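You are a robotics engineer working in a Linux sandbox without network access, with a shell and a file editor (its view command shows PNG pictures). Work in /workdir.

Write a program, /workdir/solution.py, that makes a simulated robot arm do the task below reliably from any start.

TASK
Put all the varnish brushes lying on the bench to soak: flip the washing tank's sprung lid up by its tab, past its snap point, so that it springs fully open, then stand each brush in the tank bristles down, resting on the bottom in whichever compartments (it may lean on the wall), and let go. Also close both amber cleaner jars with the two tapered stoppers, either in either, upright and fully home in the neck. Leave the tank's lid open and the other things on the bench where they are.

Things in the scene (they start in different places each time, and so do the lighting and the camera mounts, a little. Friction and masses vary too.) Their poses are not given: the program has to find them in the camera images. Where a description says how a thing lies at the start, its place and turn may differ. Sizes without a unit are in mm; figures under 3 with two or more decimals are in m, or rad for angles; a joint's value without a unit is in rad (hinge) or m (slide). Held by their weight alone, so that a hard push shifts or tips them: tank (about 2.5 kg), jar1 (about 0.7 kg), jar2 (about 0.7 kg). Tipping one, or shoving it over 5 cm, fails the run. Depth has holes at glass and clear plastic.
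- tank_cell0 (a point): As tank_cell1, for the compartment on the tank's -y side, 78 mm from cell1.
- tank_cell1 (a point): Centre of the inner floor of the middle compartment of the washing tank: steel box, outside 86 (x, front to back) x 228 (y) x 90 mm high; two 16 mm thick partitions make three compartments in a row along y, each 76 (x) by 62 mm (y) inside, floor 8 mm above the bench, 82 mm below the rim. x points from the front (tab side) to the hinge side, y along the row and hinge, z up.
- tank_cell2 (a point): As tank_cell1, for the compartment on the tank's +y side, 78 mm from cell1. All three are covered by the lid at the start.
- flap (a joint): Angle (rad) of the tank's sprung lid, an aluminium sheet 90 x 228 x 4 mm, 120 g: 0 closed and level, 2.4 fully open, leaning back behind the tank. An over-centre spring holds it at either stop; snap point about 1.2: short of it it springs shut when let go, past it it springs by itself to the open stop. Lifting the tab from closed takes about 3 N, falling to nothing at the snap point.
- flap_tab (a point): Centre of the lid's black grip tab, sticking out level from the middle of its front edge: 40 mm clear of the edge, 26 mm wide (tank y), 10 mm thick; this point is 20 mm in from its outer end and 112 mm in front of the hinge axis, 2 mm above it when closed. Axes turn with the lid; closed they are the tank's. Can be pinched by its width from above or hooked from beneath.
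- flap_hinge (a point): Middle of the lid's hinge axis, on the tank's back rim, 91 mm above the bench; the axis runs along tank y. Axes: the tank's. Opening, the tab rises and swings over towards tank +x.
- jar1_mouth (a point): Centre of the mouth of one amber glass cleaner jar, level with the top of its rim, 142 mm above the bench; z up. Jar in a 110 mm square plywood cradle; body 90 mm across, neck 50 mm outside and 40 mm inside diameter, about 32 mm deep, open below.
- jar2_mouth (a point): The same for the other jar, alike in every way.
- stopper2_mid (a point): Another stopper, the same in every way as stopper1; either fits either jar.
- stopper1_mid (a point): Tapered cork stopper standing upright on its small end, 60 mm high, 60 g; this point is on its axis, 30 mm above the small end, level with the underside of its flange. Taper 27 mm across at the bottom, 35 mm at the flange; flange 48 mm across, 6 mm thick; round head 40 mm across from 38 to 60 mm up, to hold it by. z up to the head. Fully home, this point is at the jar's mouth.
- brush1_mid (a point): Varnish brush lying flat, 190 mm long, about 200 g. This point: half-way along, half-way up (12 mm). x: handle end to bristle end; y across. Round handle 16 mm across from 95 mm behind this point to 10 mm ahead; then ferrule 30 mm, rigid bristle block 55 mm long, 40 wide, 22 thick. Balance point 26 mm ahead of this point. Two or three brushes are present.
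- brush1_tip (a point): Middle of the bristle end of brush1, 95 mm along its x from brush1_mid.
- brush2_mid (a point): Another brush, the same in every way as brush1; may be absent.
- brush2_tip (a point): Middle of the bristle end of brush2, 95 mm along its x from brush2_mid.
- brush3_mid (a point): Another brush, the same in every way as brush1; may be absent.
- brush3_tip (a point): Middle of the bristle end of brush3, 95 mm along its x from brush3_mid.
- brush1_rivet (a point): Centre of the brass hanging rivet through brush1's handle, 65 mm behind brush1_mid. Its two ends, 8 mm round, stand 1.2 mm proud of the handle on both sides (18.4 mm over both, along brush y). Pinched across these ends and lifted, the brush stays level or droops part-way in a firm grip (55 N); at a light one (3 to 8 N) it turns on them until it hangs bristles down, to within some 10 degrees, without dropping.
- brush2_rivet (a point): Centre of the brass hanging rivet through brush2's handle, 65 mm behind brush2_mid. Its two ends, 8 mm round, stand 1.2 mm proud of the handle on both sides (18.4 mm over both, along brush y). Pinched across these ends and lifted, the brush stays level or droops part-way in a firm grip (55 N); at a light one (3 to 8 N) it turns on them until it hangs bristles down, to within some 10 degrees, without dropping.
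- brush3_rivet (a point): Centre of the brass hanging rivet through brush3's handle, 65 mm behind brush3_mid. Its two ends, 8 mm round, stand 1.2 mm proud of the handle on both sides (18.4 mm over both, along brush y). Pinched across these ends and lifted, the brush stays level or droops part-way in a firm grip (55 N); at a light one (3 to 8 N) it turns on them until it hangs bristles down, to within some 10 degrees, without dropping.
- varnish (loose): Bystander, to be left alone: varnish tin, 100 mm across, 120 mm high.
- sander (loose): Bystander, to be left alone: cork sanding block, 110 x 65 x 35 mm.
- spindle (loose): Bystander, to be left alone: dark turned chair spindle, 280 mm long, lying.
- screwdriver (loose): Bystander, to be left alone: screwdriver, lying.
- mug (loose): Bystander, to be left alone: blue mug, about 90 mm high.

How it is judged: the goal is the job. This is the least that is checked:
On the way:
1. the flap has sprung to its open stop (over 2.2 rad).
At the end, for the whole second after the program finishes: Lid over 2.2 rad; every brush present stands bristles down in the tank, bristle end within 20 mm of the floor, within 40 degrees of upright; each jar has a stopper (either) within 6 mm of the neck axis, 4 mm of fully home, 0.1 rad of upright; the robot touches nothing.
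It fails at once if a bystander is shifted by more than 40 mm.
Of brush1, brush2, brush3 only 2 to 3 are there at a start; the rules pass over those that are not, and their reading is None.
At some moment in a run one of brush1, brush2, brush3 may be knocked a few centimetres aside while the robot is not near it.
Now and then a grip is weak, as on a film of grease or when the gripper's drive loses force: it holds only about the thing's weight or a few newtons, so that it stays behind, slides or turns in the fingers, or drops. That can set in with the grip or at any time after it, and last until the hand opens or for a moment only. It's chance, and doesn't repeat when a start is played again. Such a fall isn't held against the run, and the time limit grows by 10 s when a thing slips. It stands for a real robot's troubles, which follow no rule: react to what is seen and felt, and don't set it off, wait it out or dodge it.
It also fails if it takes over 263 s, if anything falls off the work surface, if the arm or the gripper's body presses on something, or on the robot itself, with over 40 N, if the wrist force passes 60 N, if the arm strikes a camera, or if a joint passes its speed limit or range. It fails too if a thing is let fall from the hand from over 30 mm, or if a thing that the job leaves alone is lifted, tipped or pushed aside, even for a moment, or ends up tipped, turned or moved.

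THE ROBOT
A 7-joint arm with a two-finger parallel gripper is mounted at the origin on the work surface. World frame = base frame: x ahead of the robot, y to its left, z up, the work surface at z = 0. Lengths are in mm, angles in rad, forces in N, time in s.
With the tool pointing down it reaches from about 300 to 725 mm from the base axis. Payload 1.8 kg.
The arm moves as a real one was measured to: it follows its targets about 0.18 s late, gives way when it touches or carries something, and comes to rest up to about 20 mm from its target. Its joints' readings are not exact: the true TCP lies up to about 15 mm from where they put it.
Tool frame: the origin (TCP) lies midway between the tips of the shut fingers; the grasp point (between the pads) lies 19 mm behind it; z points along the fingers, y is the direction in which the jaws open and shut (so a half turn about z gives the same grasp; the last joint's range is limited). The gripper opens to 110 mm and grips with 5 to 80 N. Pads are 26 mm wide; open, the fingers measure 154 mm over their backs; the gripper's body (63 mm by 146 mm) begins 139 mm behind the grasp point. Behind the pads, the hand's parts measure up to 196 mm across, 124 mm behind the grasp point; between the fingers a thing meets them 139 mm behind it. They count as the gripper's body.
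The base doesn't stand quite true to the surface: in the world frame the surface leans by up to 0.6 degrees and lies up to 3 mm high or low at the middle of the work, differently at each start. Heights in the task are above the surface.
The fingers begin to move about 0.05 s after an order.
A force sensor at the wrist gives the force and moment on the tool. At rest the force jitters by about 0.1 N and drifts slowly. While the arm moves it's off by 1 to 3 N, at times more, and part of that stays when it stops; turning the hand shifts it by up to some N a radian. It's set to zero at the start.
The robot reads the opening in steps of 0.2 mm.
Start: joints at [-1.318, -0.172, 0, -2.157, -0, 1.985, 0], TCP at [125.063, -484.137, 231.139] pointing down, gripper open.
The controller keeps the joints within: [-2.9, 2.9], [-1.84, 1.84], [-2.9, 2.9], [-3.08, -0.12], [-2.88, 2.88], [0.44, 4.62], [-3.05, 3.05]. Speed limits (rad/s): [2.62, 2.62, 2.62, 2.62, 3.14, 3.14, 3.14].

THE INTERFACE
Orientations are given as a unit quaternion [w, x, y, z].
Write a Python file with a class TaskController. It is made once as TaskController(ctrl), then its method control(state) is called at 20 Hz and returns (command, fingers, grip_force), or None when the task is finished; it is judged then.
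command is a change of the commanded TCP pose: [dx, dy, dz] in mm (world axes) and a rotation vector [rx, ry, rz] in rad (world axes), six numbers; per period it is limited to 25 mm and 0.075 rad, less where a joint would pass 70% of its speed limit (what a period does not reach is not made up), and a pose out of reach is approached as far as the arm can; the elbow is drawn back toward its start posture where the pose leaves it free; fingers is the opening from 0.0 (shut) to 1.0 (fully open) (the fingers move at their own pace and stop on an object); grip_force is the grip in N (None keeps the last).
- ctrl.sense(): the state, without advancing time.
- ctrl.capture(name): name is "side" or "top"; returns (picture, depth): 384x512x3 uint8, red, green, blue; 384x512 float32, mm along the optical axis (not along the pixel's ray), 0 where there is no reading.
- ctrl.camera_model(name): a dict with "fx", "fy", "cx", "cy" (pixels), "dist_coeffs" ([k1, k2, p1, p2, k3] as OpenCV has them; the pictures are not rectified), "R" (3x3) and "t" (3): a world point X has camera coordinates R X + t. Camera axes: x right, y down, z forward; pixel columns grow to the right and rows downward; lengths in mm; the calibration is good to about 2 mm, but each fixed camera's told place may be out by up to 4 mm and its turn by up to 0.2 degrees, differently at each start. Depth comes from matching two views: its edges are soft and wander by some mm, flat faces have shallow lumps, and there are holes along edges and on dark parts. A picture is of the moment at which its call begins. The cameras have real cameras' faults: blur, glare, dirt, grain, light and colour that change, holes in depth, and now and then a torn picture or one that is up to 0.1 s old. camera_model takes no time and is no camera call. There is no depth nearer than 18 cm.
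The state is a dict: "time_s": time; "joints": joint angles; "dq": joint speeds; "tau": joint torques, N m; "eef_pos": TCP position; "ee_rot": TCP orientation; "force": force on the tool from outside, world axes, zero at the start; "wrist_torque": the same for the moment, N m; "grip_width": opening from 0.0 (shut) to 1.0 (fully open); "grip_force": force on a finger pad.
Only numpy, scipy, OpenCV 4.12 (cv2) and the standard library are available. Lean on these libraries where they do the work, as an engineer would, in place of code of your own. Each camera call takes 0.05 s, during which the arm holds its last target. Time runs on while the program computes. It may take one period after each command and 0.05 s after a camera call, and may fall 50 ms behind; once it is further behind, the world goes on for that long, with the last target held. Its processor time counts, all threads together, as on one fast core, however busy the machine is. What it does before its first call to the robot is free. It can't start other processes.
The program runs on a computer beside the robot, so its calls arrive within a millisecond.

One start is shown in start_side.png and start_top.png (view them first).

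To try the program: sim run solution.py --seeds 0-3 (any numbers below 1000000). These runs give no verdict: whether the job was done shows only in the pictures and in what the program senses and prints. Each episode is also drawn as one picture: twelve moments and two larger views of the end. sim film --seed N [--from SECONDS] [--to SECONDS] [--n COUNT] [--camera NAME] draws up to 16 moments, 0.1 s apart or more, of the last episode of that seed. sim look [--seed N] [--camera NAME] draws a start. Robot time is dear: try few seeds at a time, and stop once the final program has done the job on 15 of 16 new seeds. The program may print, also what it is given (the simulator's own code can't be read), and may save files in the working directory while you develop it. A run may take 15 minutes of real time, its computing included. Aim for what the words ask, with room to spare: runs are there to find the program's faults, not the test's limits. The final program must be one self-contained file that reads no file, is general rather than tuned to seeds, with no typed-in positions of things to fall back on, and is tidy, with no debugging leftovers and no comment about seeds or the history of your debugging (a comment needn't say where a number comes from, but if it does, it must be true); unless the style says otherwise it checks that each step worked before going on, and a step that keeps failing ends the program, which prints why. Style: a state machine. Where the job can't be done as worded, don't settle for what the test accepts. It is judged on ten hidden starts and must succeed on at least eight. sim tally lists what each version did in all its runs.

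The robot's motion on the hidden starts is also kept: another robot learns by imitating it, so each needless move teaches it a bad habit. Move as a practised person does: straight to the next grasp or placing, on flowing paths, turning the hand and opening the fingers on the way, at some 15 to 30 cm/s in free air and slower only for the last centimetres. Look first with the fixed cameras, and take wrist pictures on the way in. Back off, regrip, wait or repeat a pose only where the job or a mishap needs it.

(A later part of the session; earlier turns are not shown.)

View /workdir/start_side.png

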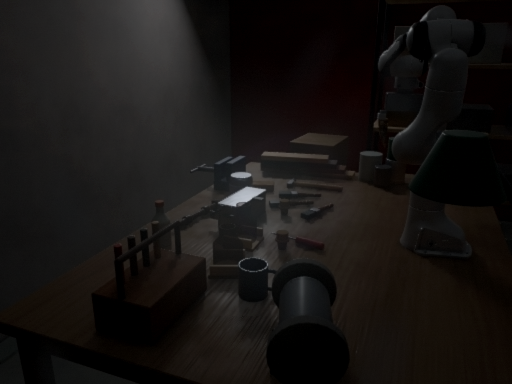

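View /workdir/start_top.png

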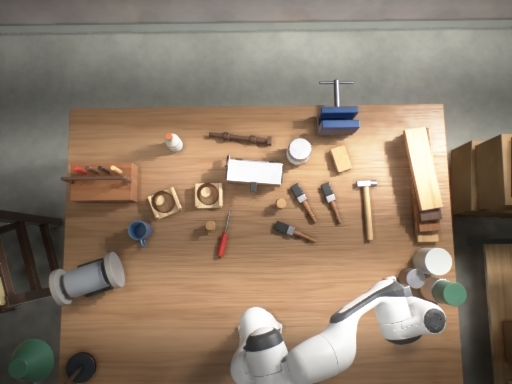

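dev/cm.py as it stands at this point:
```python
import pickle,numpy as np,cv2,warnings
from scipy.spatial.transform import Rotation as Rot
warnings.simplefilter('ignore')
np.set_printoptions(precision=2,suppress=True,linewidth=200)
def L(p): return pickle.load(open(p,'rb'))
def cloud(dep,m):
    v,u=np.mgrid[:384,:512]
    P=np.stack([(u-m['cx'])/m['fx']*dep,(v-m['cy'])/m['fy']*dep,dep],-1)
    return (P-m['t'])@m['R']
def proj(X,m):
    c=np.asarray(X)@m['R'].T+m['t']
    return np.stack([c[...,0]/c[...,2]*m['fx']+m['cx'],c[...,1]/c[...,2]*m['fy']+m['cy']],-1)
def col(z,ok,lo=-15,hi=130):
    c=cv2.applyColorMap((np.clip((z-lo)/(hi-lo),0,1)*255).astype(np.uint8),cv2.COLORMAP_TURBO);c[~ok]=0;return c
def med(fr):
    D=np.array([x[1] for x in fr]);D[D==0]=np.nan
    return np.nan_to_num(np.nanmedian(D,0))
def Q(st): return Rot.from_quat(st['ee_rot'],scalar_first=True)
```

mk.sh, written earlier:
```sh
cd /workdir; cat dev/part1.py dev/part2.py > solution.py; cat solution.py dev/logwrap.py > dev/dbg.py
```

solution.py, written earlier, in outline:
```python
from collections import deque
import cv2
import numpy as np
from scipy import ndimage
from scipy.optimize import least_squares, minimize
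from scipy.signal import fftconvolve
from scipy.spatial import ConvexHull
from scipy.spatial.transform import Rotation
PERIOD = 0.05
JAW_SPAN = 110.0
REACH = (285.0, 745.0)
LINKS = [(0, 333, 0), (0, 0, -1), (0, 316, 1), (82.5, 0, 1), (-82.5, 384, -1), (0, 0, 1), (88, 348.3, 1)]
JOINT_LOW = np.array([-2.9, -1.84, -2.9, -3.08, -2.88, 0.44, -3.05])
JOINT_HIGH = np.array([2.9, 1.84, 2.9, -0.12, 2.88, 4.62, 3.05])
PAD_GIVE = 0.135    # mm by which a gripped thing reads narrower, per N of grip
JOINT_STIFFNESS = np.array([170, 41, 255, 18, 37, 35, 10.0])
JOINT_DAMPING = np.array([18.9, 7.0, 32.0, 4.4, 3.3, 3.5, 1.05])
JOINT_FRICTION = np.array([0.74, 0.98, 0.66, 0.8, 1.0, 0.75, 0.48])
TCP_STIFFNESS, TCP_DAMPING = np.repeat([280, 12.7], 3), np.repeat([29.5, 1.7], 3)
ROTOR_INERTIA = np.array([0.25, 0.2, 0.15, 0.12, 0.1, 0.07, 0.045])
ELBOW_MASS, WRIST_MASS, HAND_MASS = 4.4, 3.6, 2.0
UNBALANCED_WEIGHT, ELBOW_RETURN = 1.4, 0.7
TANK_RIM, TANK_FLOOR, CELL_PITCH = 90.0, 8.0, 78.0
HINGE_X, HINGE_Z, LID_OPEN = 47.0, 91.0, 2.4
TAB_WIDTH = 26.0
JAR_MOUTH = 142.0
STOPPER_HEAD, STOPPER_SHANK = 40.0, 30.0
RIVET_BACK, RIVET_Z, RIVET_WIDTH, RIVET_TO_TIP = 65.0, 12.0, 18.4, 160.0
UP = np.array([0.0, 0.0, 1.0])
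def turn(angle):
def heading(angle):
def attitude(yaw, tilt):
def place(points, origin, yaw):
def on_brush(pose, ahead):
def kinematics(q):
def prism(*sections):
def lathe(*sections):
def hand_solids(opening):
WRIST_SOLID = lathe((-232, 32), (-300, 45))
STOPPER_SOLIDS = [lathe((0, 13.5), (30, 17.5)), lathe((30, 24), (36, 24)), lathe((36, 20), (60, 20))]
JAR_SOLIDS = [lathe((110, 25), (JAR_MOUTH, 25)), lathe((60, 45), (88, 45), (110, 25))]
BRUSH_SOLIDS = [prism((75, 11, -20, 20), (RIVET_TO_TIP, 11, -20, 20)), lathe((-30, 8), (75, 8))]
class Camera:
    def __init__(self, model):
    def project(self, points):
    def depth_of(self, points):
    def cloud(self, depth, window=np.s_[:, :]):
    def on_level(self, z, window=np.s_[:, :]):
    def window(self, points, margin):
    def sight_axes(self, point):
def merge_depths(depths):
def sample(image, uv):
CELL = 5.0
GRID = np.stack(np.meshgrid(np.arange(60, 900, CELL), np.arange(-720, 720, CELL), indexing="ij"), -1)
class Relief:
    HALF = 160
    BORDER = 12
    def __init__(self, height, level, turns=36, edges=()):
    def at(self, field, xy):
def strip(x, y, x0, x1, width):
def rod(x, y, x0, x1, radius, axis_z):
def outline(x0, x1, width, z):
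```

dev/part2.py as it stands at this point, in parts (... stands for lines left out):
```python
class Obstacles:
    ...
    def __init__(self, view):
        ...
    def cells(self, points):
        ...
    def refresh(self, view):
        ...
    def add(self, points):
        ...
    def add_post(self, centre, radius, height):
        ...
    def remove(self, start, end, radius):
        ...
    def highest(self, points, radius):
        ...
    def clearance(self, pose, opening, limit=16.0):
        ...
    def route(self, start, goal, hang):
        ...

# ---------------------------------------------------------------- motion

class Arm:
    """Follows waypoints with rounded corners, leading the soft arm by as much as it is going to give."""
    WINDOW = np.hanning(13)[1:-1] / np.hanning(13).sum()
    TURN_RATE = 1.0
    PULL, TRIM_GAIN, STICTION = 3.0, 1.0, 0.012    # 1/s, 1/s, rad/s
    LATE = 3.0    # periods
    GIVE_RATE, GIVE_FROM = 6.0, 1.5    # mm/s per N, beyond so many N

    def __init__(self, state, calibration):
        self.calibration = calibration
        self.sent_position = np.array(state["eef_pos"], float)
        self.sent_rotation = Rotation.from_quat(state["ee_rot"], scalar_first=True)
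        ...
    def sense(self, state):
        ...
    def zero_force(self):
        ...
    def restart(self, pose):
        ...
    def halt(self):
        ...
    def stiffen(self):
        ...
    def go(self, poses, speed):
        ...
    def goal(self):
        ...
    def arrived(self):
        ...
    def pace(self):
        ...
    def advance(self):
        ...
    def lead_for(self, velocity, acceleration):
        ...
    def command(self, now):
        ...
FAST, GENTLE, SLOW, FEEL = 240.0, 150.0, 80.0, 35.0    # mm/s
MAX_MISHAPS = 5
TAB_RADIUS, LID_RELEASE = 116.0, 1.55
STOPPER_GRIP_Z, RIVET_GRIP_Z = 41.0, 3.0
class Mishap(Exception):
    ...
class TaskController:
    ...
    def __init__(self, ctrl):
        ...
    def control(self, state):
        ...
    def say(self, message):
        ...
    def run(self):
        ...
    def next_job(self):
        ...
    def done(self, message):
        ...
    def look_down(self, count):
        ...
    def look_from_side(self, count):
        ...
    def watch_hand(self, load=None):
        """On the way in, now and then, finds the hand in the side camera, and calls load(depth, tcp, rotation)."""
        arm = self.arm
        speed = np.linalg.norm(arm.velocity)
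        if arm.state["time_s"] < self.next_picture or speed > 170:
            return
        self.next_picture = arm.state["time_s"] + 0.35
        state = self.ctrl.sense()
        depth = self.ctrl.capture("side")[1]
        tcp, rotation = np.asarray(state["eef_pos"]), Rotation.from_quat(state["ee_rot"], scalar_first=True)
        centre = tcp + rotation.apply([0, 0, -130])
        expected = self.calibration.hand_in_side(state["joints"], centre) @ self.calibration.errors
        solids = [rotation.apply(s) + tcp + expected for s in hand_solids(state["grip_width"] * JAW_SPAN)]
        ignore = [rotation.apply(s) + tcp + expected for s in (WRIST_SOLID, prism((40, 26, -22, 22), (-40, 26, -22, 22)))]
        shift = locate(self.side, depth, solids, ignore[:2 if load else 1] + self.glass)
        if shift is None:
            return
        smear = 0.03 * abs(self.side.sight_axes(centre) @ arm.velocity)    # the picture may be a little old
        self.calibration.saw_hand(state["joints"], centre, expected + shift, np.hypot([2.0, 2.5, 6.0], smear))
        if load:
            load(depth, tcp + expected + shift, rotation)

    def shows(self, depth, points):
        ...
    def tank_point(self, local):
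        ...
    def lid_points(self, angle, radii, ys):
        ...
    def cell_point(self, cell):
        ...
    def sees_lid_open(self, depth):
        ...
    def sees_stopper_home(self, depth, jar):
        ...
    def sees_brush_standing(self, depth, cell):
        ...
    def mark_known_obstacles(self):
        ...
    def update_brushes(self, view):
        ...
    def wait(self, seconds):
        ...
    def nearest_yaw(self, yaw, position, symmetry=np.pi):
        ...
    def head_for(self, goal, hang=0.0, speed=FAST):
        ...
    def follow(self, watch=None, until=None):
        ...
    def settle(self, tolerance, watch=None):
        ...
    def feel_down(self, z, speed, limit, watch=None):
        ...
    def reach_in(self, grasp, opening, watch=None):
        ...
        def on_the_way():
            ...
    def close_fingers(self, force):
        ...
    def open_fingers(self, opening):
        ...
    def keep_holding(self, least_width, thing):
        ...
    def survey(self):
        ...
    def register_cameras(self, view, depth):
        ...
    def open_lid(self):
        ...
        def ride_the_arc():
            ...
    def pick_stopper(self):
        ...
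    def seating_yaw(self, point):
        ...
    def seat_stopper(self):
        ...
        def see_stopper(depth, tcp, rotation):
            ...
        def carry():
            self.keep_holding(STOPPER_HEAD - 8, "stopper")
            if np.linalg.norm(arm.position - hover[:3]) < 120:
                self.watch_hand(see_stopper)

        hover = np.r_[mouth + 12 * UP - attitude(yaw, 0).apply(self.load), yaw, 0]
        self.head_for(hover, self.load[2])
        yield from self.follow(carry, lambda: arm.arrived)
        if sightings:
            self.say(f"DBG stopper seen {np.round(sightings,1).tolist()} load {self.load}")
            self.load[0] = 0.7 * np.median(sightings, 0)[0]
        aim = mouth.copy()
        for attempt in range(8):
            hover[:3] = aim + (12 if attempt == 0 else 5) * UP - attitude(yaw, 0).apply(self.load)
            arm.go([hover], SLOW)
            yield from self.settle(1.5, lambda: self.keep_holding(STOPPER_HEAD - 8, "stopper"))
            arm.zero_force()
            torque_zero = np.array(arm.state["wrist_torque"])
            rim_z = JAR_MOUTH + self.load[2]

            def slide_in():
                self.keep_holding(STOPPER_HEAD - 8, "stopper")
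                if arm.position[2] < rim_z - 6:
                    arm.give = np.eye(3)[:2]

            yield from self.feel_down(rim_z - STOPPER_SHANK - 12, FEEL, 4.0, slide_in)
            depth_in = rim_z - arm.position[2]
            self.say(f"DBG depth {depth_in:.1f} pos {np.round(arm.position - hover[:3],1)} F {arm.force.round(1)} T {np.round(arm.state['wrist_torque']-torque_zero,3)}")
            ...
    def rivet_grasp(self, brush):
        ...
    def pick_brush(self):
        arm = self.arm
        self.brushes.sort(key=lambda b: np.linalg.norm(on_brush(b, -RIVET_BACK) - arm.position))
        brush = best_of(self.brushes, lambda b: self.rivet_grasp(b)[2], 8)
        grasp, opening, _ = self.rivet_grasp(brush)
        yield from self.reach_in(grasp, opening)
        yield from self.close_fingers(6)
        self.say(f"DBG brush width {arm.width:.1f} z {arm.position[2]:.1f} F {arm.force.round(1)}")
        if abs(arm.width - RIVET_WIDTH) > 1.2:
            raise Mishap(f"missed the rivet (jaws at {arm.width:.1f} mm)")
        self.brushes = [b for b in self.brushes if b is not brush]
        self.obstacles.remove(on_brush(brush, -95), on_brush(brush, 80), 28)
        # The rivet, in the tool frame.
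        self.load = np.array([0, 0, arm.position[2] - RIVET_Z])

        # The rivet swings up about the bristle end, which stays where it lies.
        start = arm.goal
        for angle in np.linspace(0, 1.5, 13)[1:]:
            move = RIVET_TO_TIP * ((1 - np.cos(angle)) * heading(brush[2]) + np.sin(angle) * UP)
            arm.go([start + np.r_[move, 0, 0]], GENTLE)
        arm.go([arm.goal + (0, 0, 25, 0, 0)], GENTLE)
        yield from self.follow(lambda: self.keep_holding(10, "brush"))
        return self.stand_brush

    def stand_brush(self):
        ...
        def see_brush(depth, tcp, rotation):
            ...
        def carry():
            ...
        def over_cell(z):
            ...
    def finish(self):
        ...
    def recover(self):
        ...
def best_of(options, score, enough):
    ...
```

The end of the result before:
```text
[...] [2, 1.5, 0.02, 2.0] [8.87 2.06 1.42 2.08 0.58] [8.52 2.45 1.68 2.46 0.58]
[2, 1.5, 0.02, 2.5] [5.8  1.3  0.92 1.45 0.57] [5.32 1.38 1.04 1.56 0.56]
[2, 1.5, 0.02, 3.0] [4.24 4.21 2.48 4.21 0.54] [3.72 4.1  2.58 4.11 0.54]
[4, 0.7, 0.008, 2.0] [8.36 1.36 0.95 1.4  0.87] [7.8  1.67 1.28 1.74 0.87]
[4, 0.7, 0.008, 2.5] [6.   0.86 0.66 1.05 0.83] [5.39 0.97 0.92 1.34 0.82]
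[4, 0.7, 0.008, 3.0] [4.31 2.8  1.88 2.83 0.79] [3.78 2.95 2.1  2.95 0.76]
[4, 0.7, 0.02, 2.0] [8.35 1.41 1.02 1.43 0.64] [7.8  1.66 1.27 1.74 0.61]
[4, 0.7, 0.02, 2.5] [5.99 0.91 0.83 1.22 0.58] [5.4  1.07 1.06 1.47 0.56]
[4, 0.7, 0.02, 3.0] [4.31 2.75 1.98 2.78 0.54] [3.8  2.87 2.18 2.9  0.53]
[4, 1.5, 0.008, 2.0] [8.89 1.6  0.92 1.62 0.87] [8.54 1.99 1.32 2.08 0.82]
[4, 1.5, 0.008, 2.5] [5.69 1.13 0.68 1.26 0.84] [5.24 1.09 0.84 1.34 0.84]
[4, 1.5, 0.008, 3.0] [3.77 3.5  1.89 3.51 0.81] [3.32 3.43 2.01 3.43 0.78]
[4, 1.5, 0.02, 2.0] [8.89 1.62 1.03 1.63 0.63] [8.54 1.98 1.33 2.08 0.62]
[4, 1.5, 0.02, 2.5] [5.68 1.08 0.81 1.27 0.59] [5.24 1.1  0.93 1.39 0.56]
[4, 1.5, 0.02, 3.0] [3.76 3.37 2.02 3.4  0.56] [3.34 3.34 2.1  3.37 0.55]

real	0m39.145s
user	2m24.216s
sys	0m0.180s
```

```bash
cd /workdir; python3 - <<'E'
s=open('dev/part2.py').read()
s=s.replace("3.0, 1.0, 0.012 ","4.0, 1.0, 0.015 ").replace("LATE = 3.0","LATE = 2.5")
s=s.replace("""        speed = np.linalg.norm(arm.velocity)
        if arm.state["time_s"] < self.next_picture or speed > 170:""","""        if arm.state["time_s"] < self.next_picture or arm.pace > 160:""")
s=s.replace("> 1.2:\n            raise Mishap(f\"missed the rivet","> 4:\n            raise Mishap(f\"missed the rivet")
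s=s.replace("pos {np.round(arm.position - hover[:3],1)}","pos {np.round(arm.position + arm.rotation.apply(self.load) - mouth,1)}")
open('dev/part2.py','w').write(s)
E
sh dev/mk.sh; time sim run dev/dbg.py --seeds 0-1;  python3 dev/plot.py 170_6000
```

View /workdir/pics/a.png

```text
seed 0: ran (46.31 s, 0.51 s of it while the program computed)
  peaks (forces smoothed over 0.04 s; joint_speed as a share of its limit): {'wrist_N': 7.33, 'joint_speed': 0.41}
  printed:
    key 170_6000
      0.08 s  found 1 tank, 2 jars, 2 stoppers, 2 brushes
       touch surprise 2.6 [0.2 1.  0. ]
      7.42 s  lid open
     12.27 s  DBG stopper seen [[0.7, -7.3, 41.1], [0.6, -5.6, 48.1]] load [ 0.          0.         41.02825523]
     14.12 s  DBG depth 26.2 pos [  0.8  -2.1 -26.2] F [-1.6 -2.1  9.2] T [-0.573  0.768  0.053]
     14.27 s  stopper seated
     19.97 s  DBG stopper seen [[-0.1, -6.9, 40.9]] load [ 0.          0.         42.11689633]
     21.82 s  DBG depth 29.7 pos [  1.2  -1.6 -29.7] F [-1.8 -1.4  7.2] T [-0.44   0.668  0.027]
     21.97 s  stopper seated
     25.88 s  DBG brush width 16.3 z 6.6 F [-0.3  0.9  0.1]
     28.13 s  DBG brush seen [-26.6  -4.2 -12.3] swing 0.000 w 17.6 z 194
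     28.48 s  DBG brush seen None swing -0.225 w 17.6 z 217
     28.83 s  DBG brush seen [  2.7 -11.3 -11.3] swing -0.225 w 17.6 z 242
     29.23 s  DBG brush seen [-0.7 -9.2 -3.4] swing -0.214 w 17.6 z 269
     29.58 s  DBG brush seen [-0.2 -9.  -7.9] swing -0.216 w 17.6 z 279
     29.98 s  DBG brush seen [-2.4 -6.  -9.8] swing -0.216 w 17.6 z 282
     30.33 s  DBG brush seen [-1.3 -5.5 -5.1] swing -0.220 w 17.6 z 276
     30.73 s  DBG brush seen [-5.2 -1.3 23.4] swing -0.221 w 17.6 z 260
     32.58 s  DBG brush down True tip 7.7 F [-2.   0.3 10.3] tilt 0.23
     32.73 s  brush standing
     37.21 s  DBG brush width 16.0 z 3.4 F [ 0.5 -0.7  0.8]
     39.51 s  DBG brush seen [ 25.2 -10.9   1.5] swing 0.000 w 17.6 z 192
     39.86 s  DBG brush seen None swing 0.213 w 17.6 z 209
     40.21 s  DBG brush seen [-2.6 -3.3 -6.9] swing 0.213 w 17.6 z 225
     40.56 s  DBG brush seen [  3.8 -11.   -1.6] swing 0.204 w 17.6 z 241
     40.96 s  DBG brush seen [-1.  -7.3  2.1] swing 0.213 w 17.6 z 260
     41.31 s  DBG brush seen [ 0.  -5.  -0.4] swing 0.211 w 17.6 z 274
     41.71 s  DBG brush seen [ 4.4 -6.1 -1.6] swing 0.211 w 17.6 z 270
     42.06 s  DBG brush seen None swing 0.216 w 17.6 z 256
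     43.71 s  DBG brush down True tip 11.1 F [-1.  -0.7  5.9] tilt -0.22
     43.86 s  brush standing
     44.91 s  DBG True [np.True_, np.True_] [np.True_, np.True_, np.False_] {0, 1}
     44.91 s  all done
seed 1: ran (29.89 s, 0.39 s of it while the program computed)
  peaks (forces smoothed over 0.04 s; joint_speed as a share of its limit): {'wrist_N': 7.17, 'joint_speed': 0.36}
  printed:
    key 400_5975
      0.06 s  found 1 tank, 2 jars, 2 stoppers, 2 brushes
       touch surprise 6.1 [-0.2  1.   0. ]
      7.69 s  lid open
     12.59 s  DBG stopper seen [[-3.3, -4.5, 55.6], [-3.4, -1.8, 58.0]] load [ 0.          0.         41.35033048]
     14.54 s  DBG depth 16.3 pos [  1.2  -2.4 -16.3] F [-1.4 -2.2  6.4] T [-0.693  0.537  0.024]
     17.39 s  DBG depth 16.1 pos [ -1.6   3.5 -16.1] F [-1.1 -2.1  7. ] T [-0.413  0.577  0.02 ]
     19.19 s  DBG depth 16.0 pos [  1.9  -2.5 -16. ] F [-2.7  0.3  7.2] T [-0.088  0.763 -0.028]
     20.99 s  DBG depth 16.2 pos [ -2.2   0.9 -16.2] F [ 1.  -1.2  6.1] T [-0.424 -0.081  0.033]
     22.79 s  DBG depth 15.3 pos [  3.2  -1.4 -15.3] F [-2.7 -0.1  4.3] T [ 0.029  0.93  -0.019]
     24.94 s  DBG depth 16.4 pos [ -1.9  -0.7 -16.4] F [ 0.8 -0.7  7.7] T [-0.361 -0.12   0.01 ]
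     26.69 s  DBG depth 15.8 pos [  1.1   2.3 -15.8] F [-3.1 -1.7  6.4] T [-0.41   0.82   0.026]
     28.54 s  DBG depth 15.7 pos [  0.5  -2.9 -15.8] F [-0.   0.8  5.9] T [ 0.47   0.069 -0.023]
     28.54 s  seat_stopper: could not find the jar's mouth
seed 0 drawn, picture: /workdir/pics/film_18_0.png
seed 1 drawn, picture: /workdir/pics/film_18_1.png
2 run
4.1 [555.  99. 258.] [ 0.07  6.1  -3.37] [ 91. 151. -64.]
4.5 [569. 114. 231.] [ 0.06  2.8  -0.94] [ 21. -24. -62.]
8.6 [533.  76. 230.] [-0.91 -1.12 -1.17] [ -84.  -15. -164.]
8.9 [527.  77. 193.] [-0.89 -0.74 -0.75] [ -4.   7. -84.]
11.8 [523. 363. 341.] [ 0.23 -4.25 -1.16] [ -5. 208. -22.]
12.2 [523. 390. 329.] [ 0.09 -6.83 -1.37] [  3. -11. -11.]
16.7 [441. -11. 225.] [-1.41 -1.2   1.13] [ -42. -172.  -81.]
17.1 [438. -32. 194.] [-1.03 -3.42  2.19] [  2.   4. -91.]
19.6 [388. 177. 339.] [-0.35 -3.57 -1.68] [-60. 185. -16.]
24.4 [642. -85. 240.] [-1.3   5.16  1.11] [  78. -114. -116.]
24.8 [652. -98. 191.] [-0.89  1.3   0.16] [  11.    6. -142.]
25.2 [653. -97. 148.] [-0.24  1.74  1.48] [ -5.  -1. -83.]
28.1 [ 573. -207.  325.] [-3.4   4.55 -0.71] [ 26. 107.  73.]
28.5 [ 582. -162.  348.] [-2.9   1.81 -0.85] [ 28. 134.  79.]
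28.8 [ 591. -118.  374.] [-2.85  3.34  1.  ] [ 29. 137.  68.]
29.2 [601. -65. 401.] [-1.64  2.18 -0.63] [ 24. 137.  69.]
29.6 [613. -18. 411.] [-1.21  3.58 -0.54] [ 36. 155.   7.]
30.0 [625.  42. 415.] [ 0.05  3.24 -0.32] [ 33. 152.   8.]
30.3 [634.  85. 409.] [-0.95  2.33 -0.13] [ 18.  77. -54.]
30.7 [633.  70. 391.] [-0.43  2.27  1.05] [ -2. -38. -25.]
36.0 [ 378. -368.  186.] [-0.32 -0.31 -0.22] [ -94. -159. -104.]
36.4 [ 368. -386.  152.] [ 0.51  1.91 -1.18] [ 15.  14. -82.]
39.5 [ 486. -268.  324.] [-3.4  -2.83  5.13] [ 42. 110.  47.]
39.9 [ 506. -223.  341.] [-2.03 -0.45  0.85] [ 66. 142.  54.]
40.2 [ 526. -177.  358.] [-2.08 -0.38  1.98] [ 53. 136.  52.]
40.6 [ 548. -132.  374.] [-1.86  1.07  0.4 ] [ 72. 145.  45.]
41.0 [572. -79. 393.] [-1.06  0.23 -1.31] [ 62. 135.  56.]
41.3 [593. -35. 407.] [-0.69  1.92 -0.57] [ 66. 139.  26.]
41.7 [614.  14. 404.] [-0.33  2.82  1.27] [ 16.  61. -60.]
42.1 [623.  37. 388.] [ 0.54  1.97 -0.19] [  1.   7. -20.]
[ 4.93  5.37  5.34 -2.66  3.59 -0.69 -0.  ] [1.79 0.42 1.  ] [ 1.37 -1.65 -0.98 -2.22] [-0.64 -2.39  0.09] [0.99 1.97 0.73 1.1 ] -0.5946683360926496 [-0.88  4.59]

real	3m38.357s
user	0m0.031s
sys	0m0.009s
```

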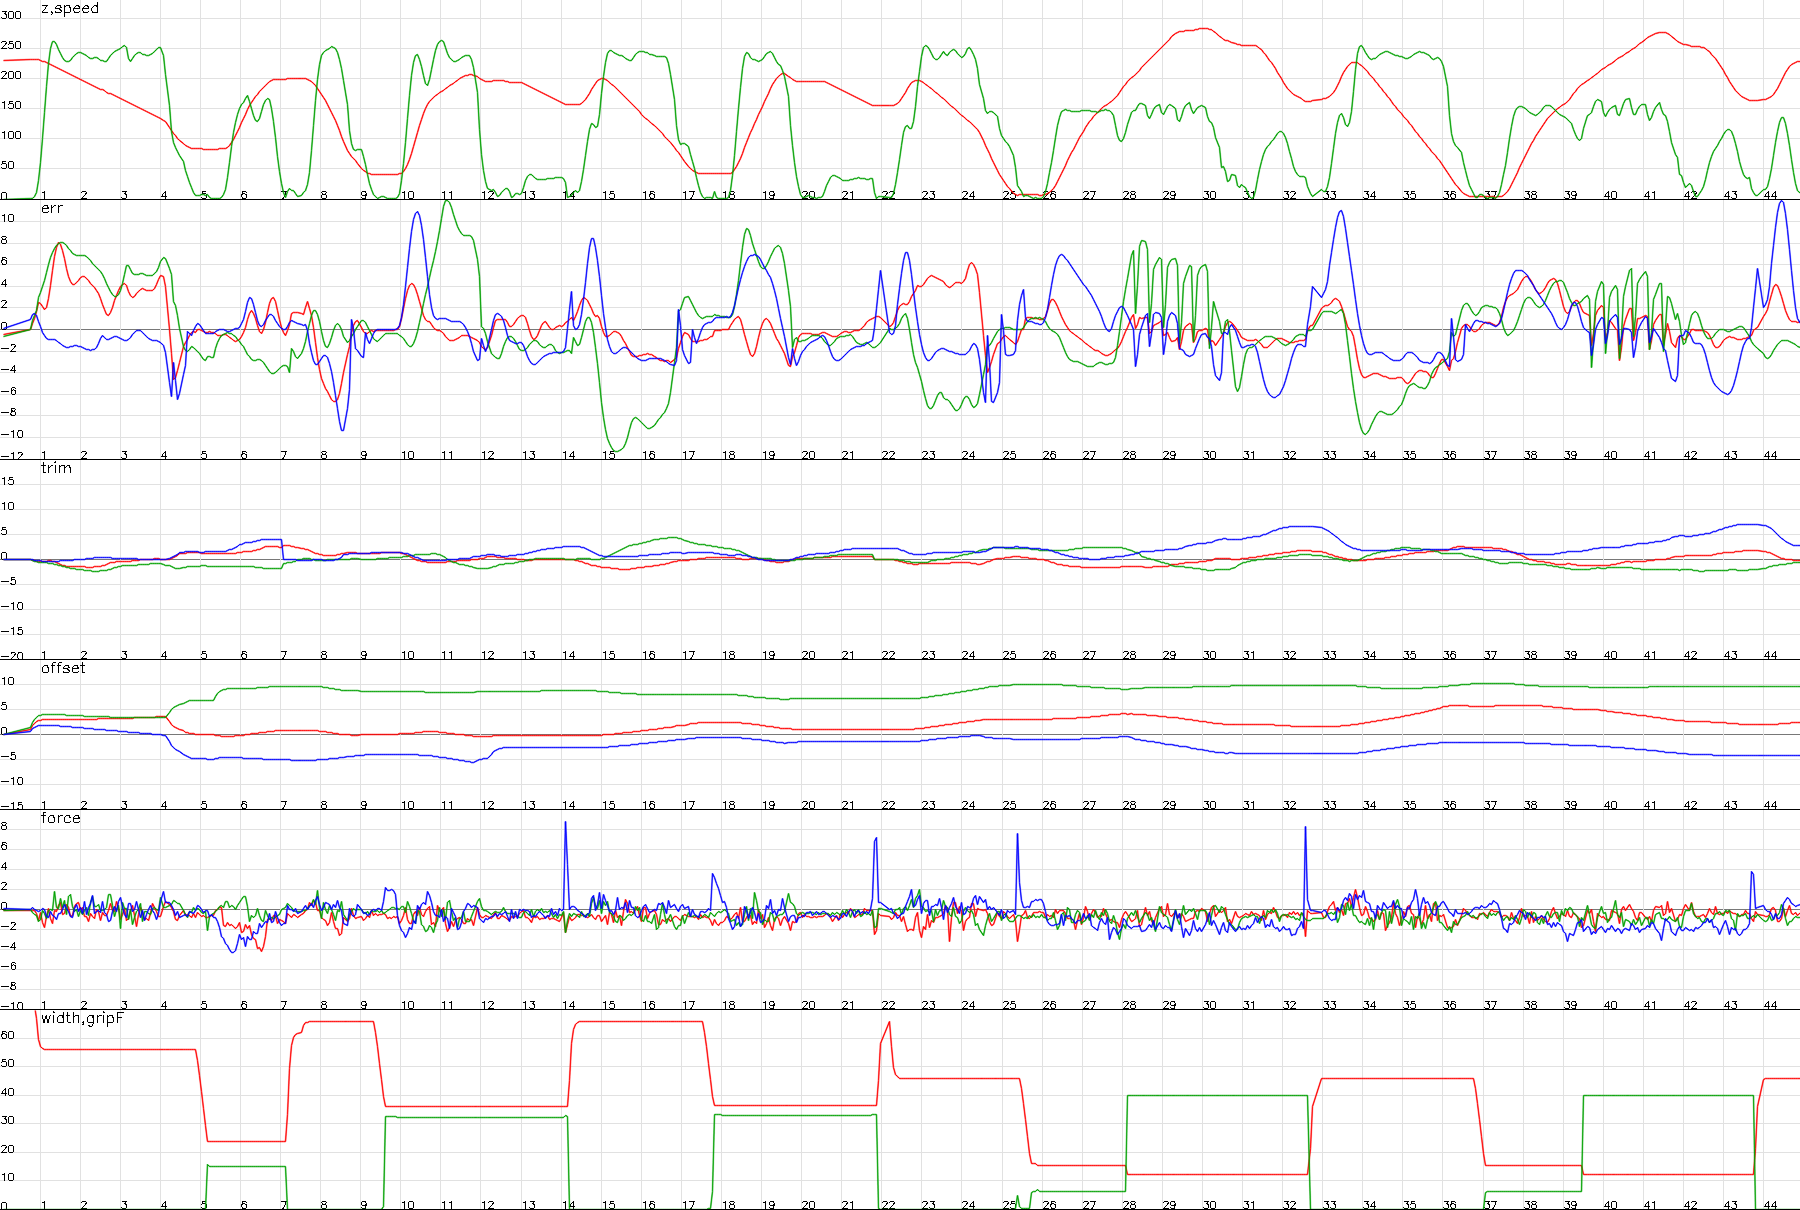

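```bash
cd /workdir; python3 dev/plot.py 400_5975
```

View /workdir/pics/a.png

View /workdir/pics/film_18_0.png

```text
4.3 [531. 165. 262.] [ 3.21  2.8  -8.4 ] [101. 186. -52.]
4.6 [546. 187. 233.] [ 1.95 -1.09 -4.47] [ 28. -23. -78.]
5.0 [552. 185. 215.] [ 0.68  2.24 -2.57] [  4.   7. -22.]
8.9 [557.  58. 225.] [ 1.15 -0.97 -0.71] [ -73.  -91. -145.]
9.3 [550.  50. 190.] [-0.17  4.41  2.41] [  3.   1. -83.]
12.1 [351. 310. 338.] [-2.   -4.21 -1.01] [-148.  160.   -9.]
12.5 [331. 334. 327.] [-1.35 -2.67 -0.64] [19.  3.  1.]
[ 5.91  0.76  5.57 -1.15  2.55 -1.49 -0.  ] [-1.4   2.01  0.62] [3.04 1.54 0.14 0.27] [-0.43 -0.66  0.05] [-0.16  1.32 -0.53 -1.46] -0.5572164220744416 [-5.74 -0.46]
```

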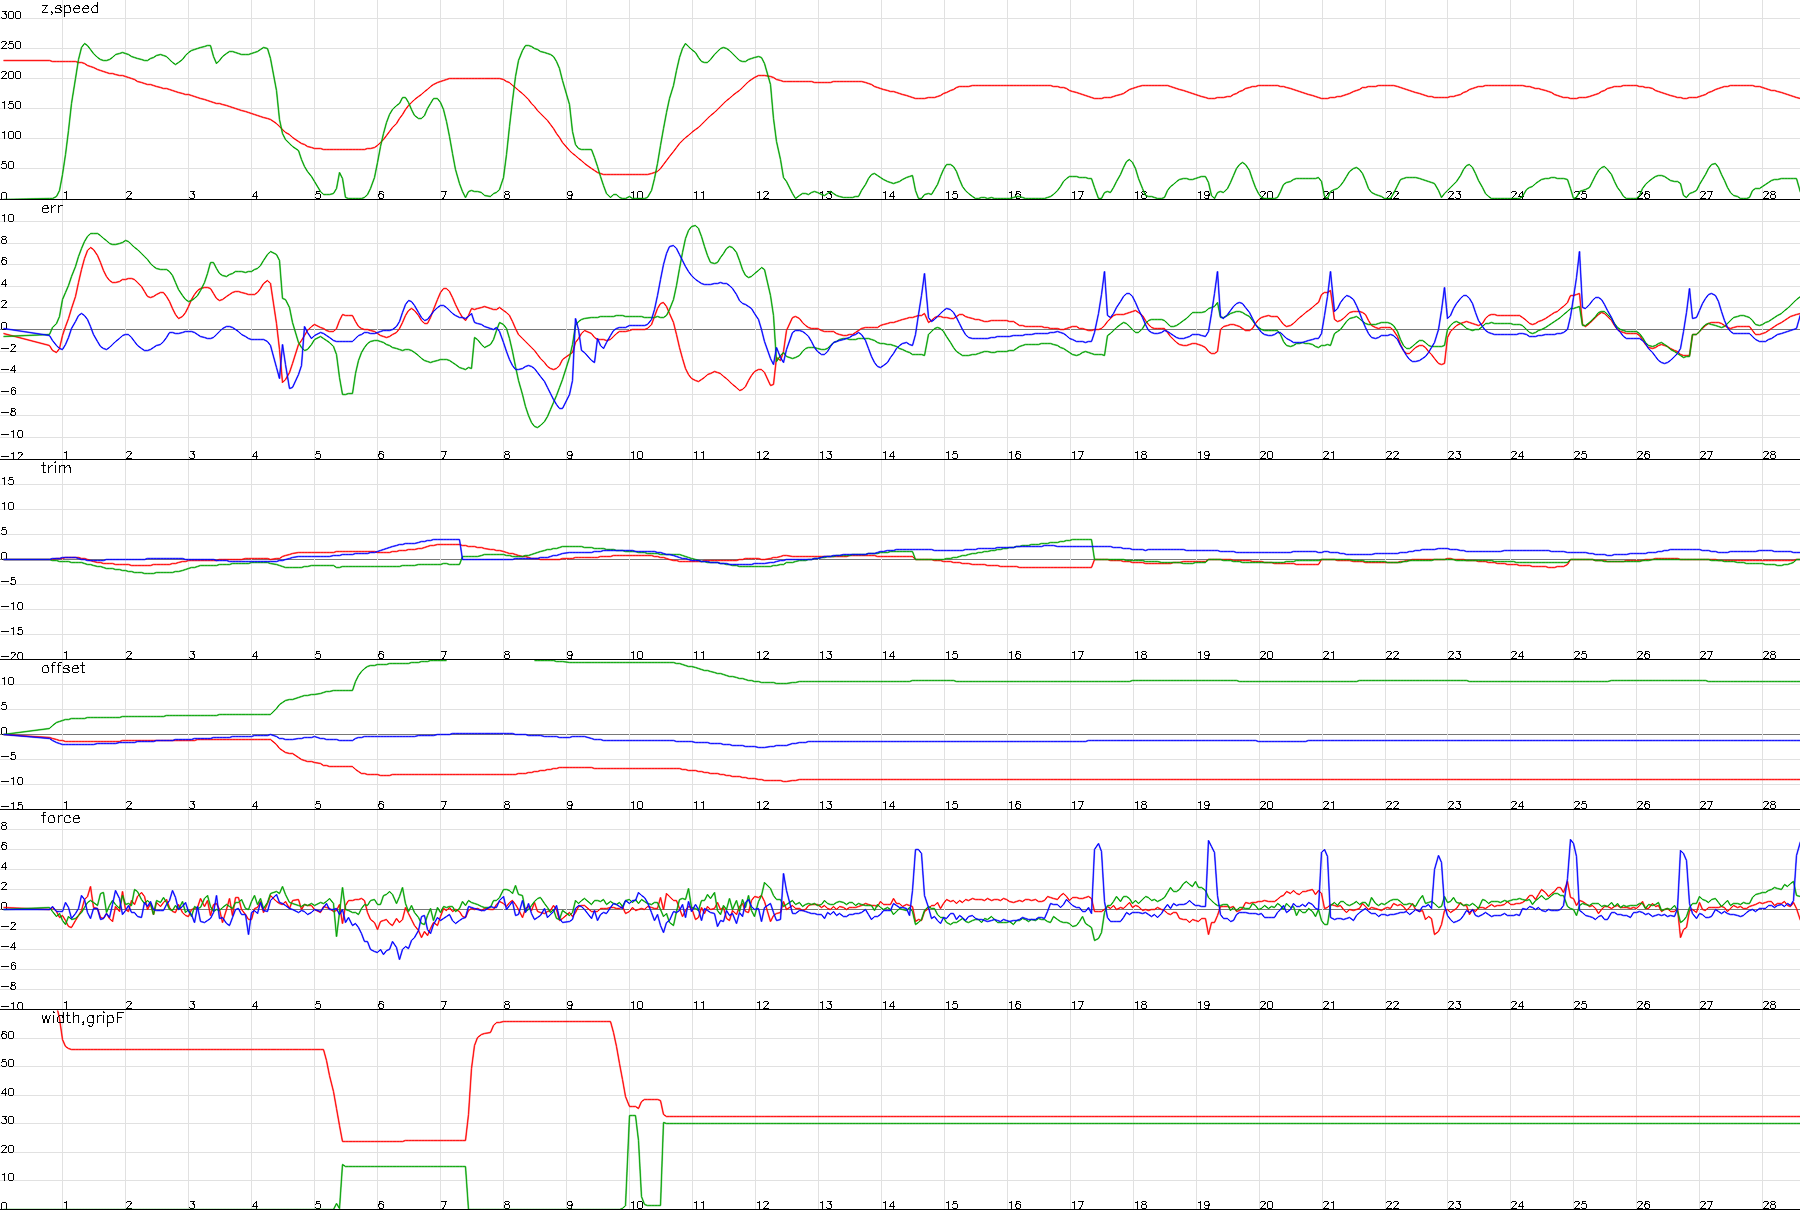

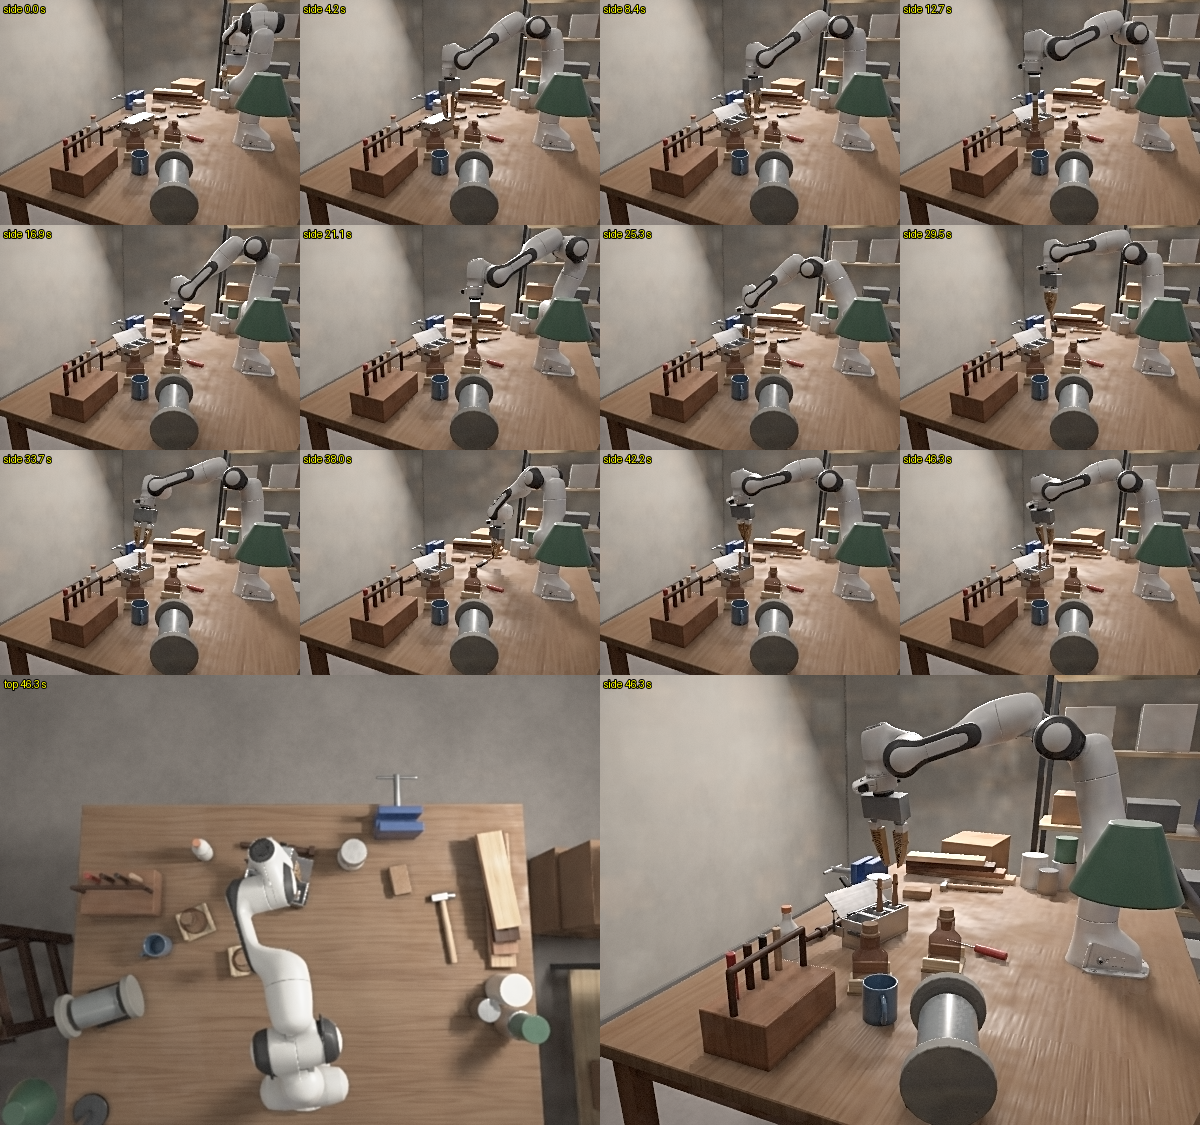

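```bash
cd /workdir; cat > dev/v10.py <<'E'
from cm import *
import sys;sys.path.insert(0,'.')
import solution as S
ims=[]
r=L('data/r170_6000.pkl');side=S.Camera(r['m']['side'])
for n,st,im,dep in [c for c in L('data/c170_6000.pkl') if c[0]=='side'][3:]:
    dep=dep/16.;p=st['eef_pos'];R=Q(st);w=st['grip_width']*110+.135*st['grip_force']
    sol=[R.apply(x)+p for x in S.hand_solids(w)]
    s=S.locate(side,dep,sol,[R.apply(S.WRIST_SOLID)+p])
    s2=S.locate(side,dep,sol[:1],[R.apply(S.WRIST_SOLID)+p]+[R.apply(S.prism((0,20,-w/2-45,w/2+45),(-145,20,-w/2-45,w/2+45)))+p][:0]+sol[1:3]+sol[4:6])
    if s is None: continue
    ax=side.sight_axes(p);print('%.1f'%st['time_s'],p.round(),ax@s,None if s2 is None else ax@(s2-s))
    u,v=side.project(p).astype(int);d0=side.depth_of(p)
    a=cv2.resize(col(dep,dep>0,d0-200,d0+150),None,fx=4,fy=4,interpolation=0)
    for x in sol:cv2.polylines(a,[cv2.convexHull(((side.project(x+s)+.5)*4-.5).round().astype(np.int32))],True,(255,255,255))
    if round(st['time_s']) in (4,9,12,20,25,29,30,31,36,41):ims.append(np.pad(a,((400,400),(0,0),(0,0)))[(v+10)*4:(v+155)*4,(u-26)*4:(u+26)*4])
ims=ims[-20:];ims+=[ims[0]*0]*(20-len(ims))
cv2.imwrite('pics/a.png',np.vstack([np.hstack(ims[:10]),np.hstack(ims[10:])]))
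E
python3 dev/v10.py
```

View /workdir/pics/a.png

```text
4.1 [556. 100. 128.] [ 2.36  8.67 -0.5 ] [-1.85  0.42  1.33]
4.5 [568. 115. 101.] [ 2.24  9.8  -0.87] [ 0.24 -1.38  1.39]
7.4 [683.  77. 205.] [ 0.42  8.65 -2.12] [0.14 0.32 1.77]
8.6 [533.  76. 100.] [ 1.96  7.7  -2.22] [0.23 0.9  2.17]
8.9 [527.  76.  63.] [ 2.06  7.82 -1.92] [-1.08  1.35  1.66]
11.8 [523. 363. 211.] [ 3.38 17.02  1.75] [ -0.53 -10.1   -3.2 ]
12.2 [522. 391. 199.] [ 4.41 14.03  0.27] [ -1.51 -16.01  -3.98]
16.7 [441. -11.  95.] [0.77 5.19 0.44] [-1.7   8.56  3.5 ]
17.1 [438. -32.  64.] [0.96 0.83 0.58] [-2.08  5.96  4.76]
19.6 [388. 177. 209.] [ 2.21 16.01  2.61] [ -1.61 -12.5   -3.87]
24.4 [642. -86. 110.] [-0.81 10.03 -0.67] [-0.78  0.74  1.8 ]
24.8 [652. -98.  61.] [-0.76  7.45 -1.51] [-1.11  3.8   3.56]
25.2 [653. -97.  18.] [-0.29  7.94 -0.19] [1.34 5.97 1.62]
28.1 [ 572. -207.  195.] [-4.2   8.71 -2.43] [-0.48  2.58  1.53]
28.5 [ 582. -161.  218.] [-4.04  7.63 -2.93] [-0.55  0.67  1.12]
28.8 [ 591. -117.  244.] [-3.84  9.29 -1.85] [-1.15  0.65  2.4 ]
29.2 [601. -64. 271.] [-2.88  8.75 -2.96] [-1.63  0.25  2.96]
29.6 [613. -17. 281.] [-2.26 11.16 -2.17] [-2.41  0.91  2.6 ]
30.0 [625.  42. 285.] [-0.86  9.5  -2.72] [-2.17  0.55  2.11]
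30.3 [634.  86. 279.] [-0.83  8.96 -3.21] [-2.51 -0.22  2.35]
30.7 [638.  93. 263.] [-0.87  7.67 -1.63] [-1.44  0.87  2.73]
36.0 [ 378. -367.   56.] [-3.47  7.74  0.46] [-2.19  5.58  5.89]
36.4 [ 367. -386.   22.] [-2.33  9.14 -1.06] [-2.43  3.1   2.03]
39.5 [ 486. -268.  194.] [-6.15  7.39  3.66] [-2.48  0.17  5.72]
39.9 [ 506. -223.  211.] [-4.7   6.58 -0.54] [-1.5   0.67  4.17]
40.2 [ 526. -177.  228.] [-4.97  6.52  0.71] [0.51 2.32 2.36]
40.6 [ 547. -132.  244.] [-4.16  7.9  -0.84] [0.02 1.51 0.79]
41.0 [571. -79. 263.] [-2.95  7.83 -3.38] [0.63 0.69 1.05]
41.3 [592. -35. 277.] [-2.41  8.96 -2.56] [-1.74  0.44  1.86]
41.7 [613.  13. 274.] [-1.42  9.92 -1.39] [-2.99 -0.06  3.74]
42.1 [617.  16. 260.] [-0.41 10.37 -2.55] [-1.06  0.3   2.58]
44.9 [618.  14. 232.] [-0.07  9.76 -1.07] [-2.18  0.32  2.49]
45.0 [618.  14. 232.] [ 0.4  10.04 -1.87] [-1.5   0.47  3.26]
```

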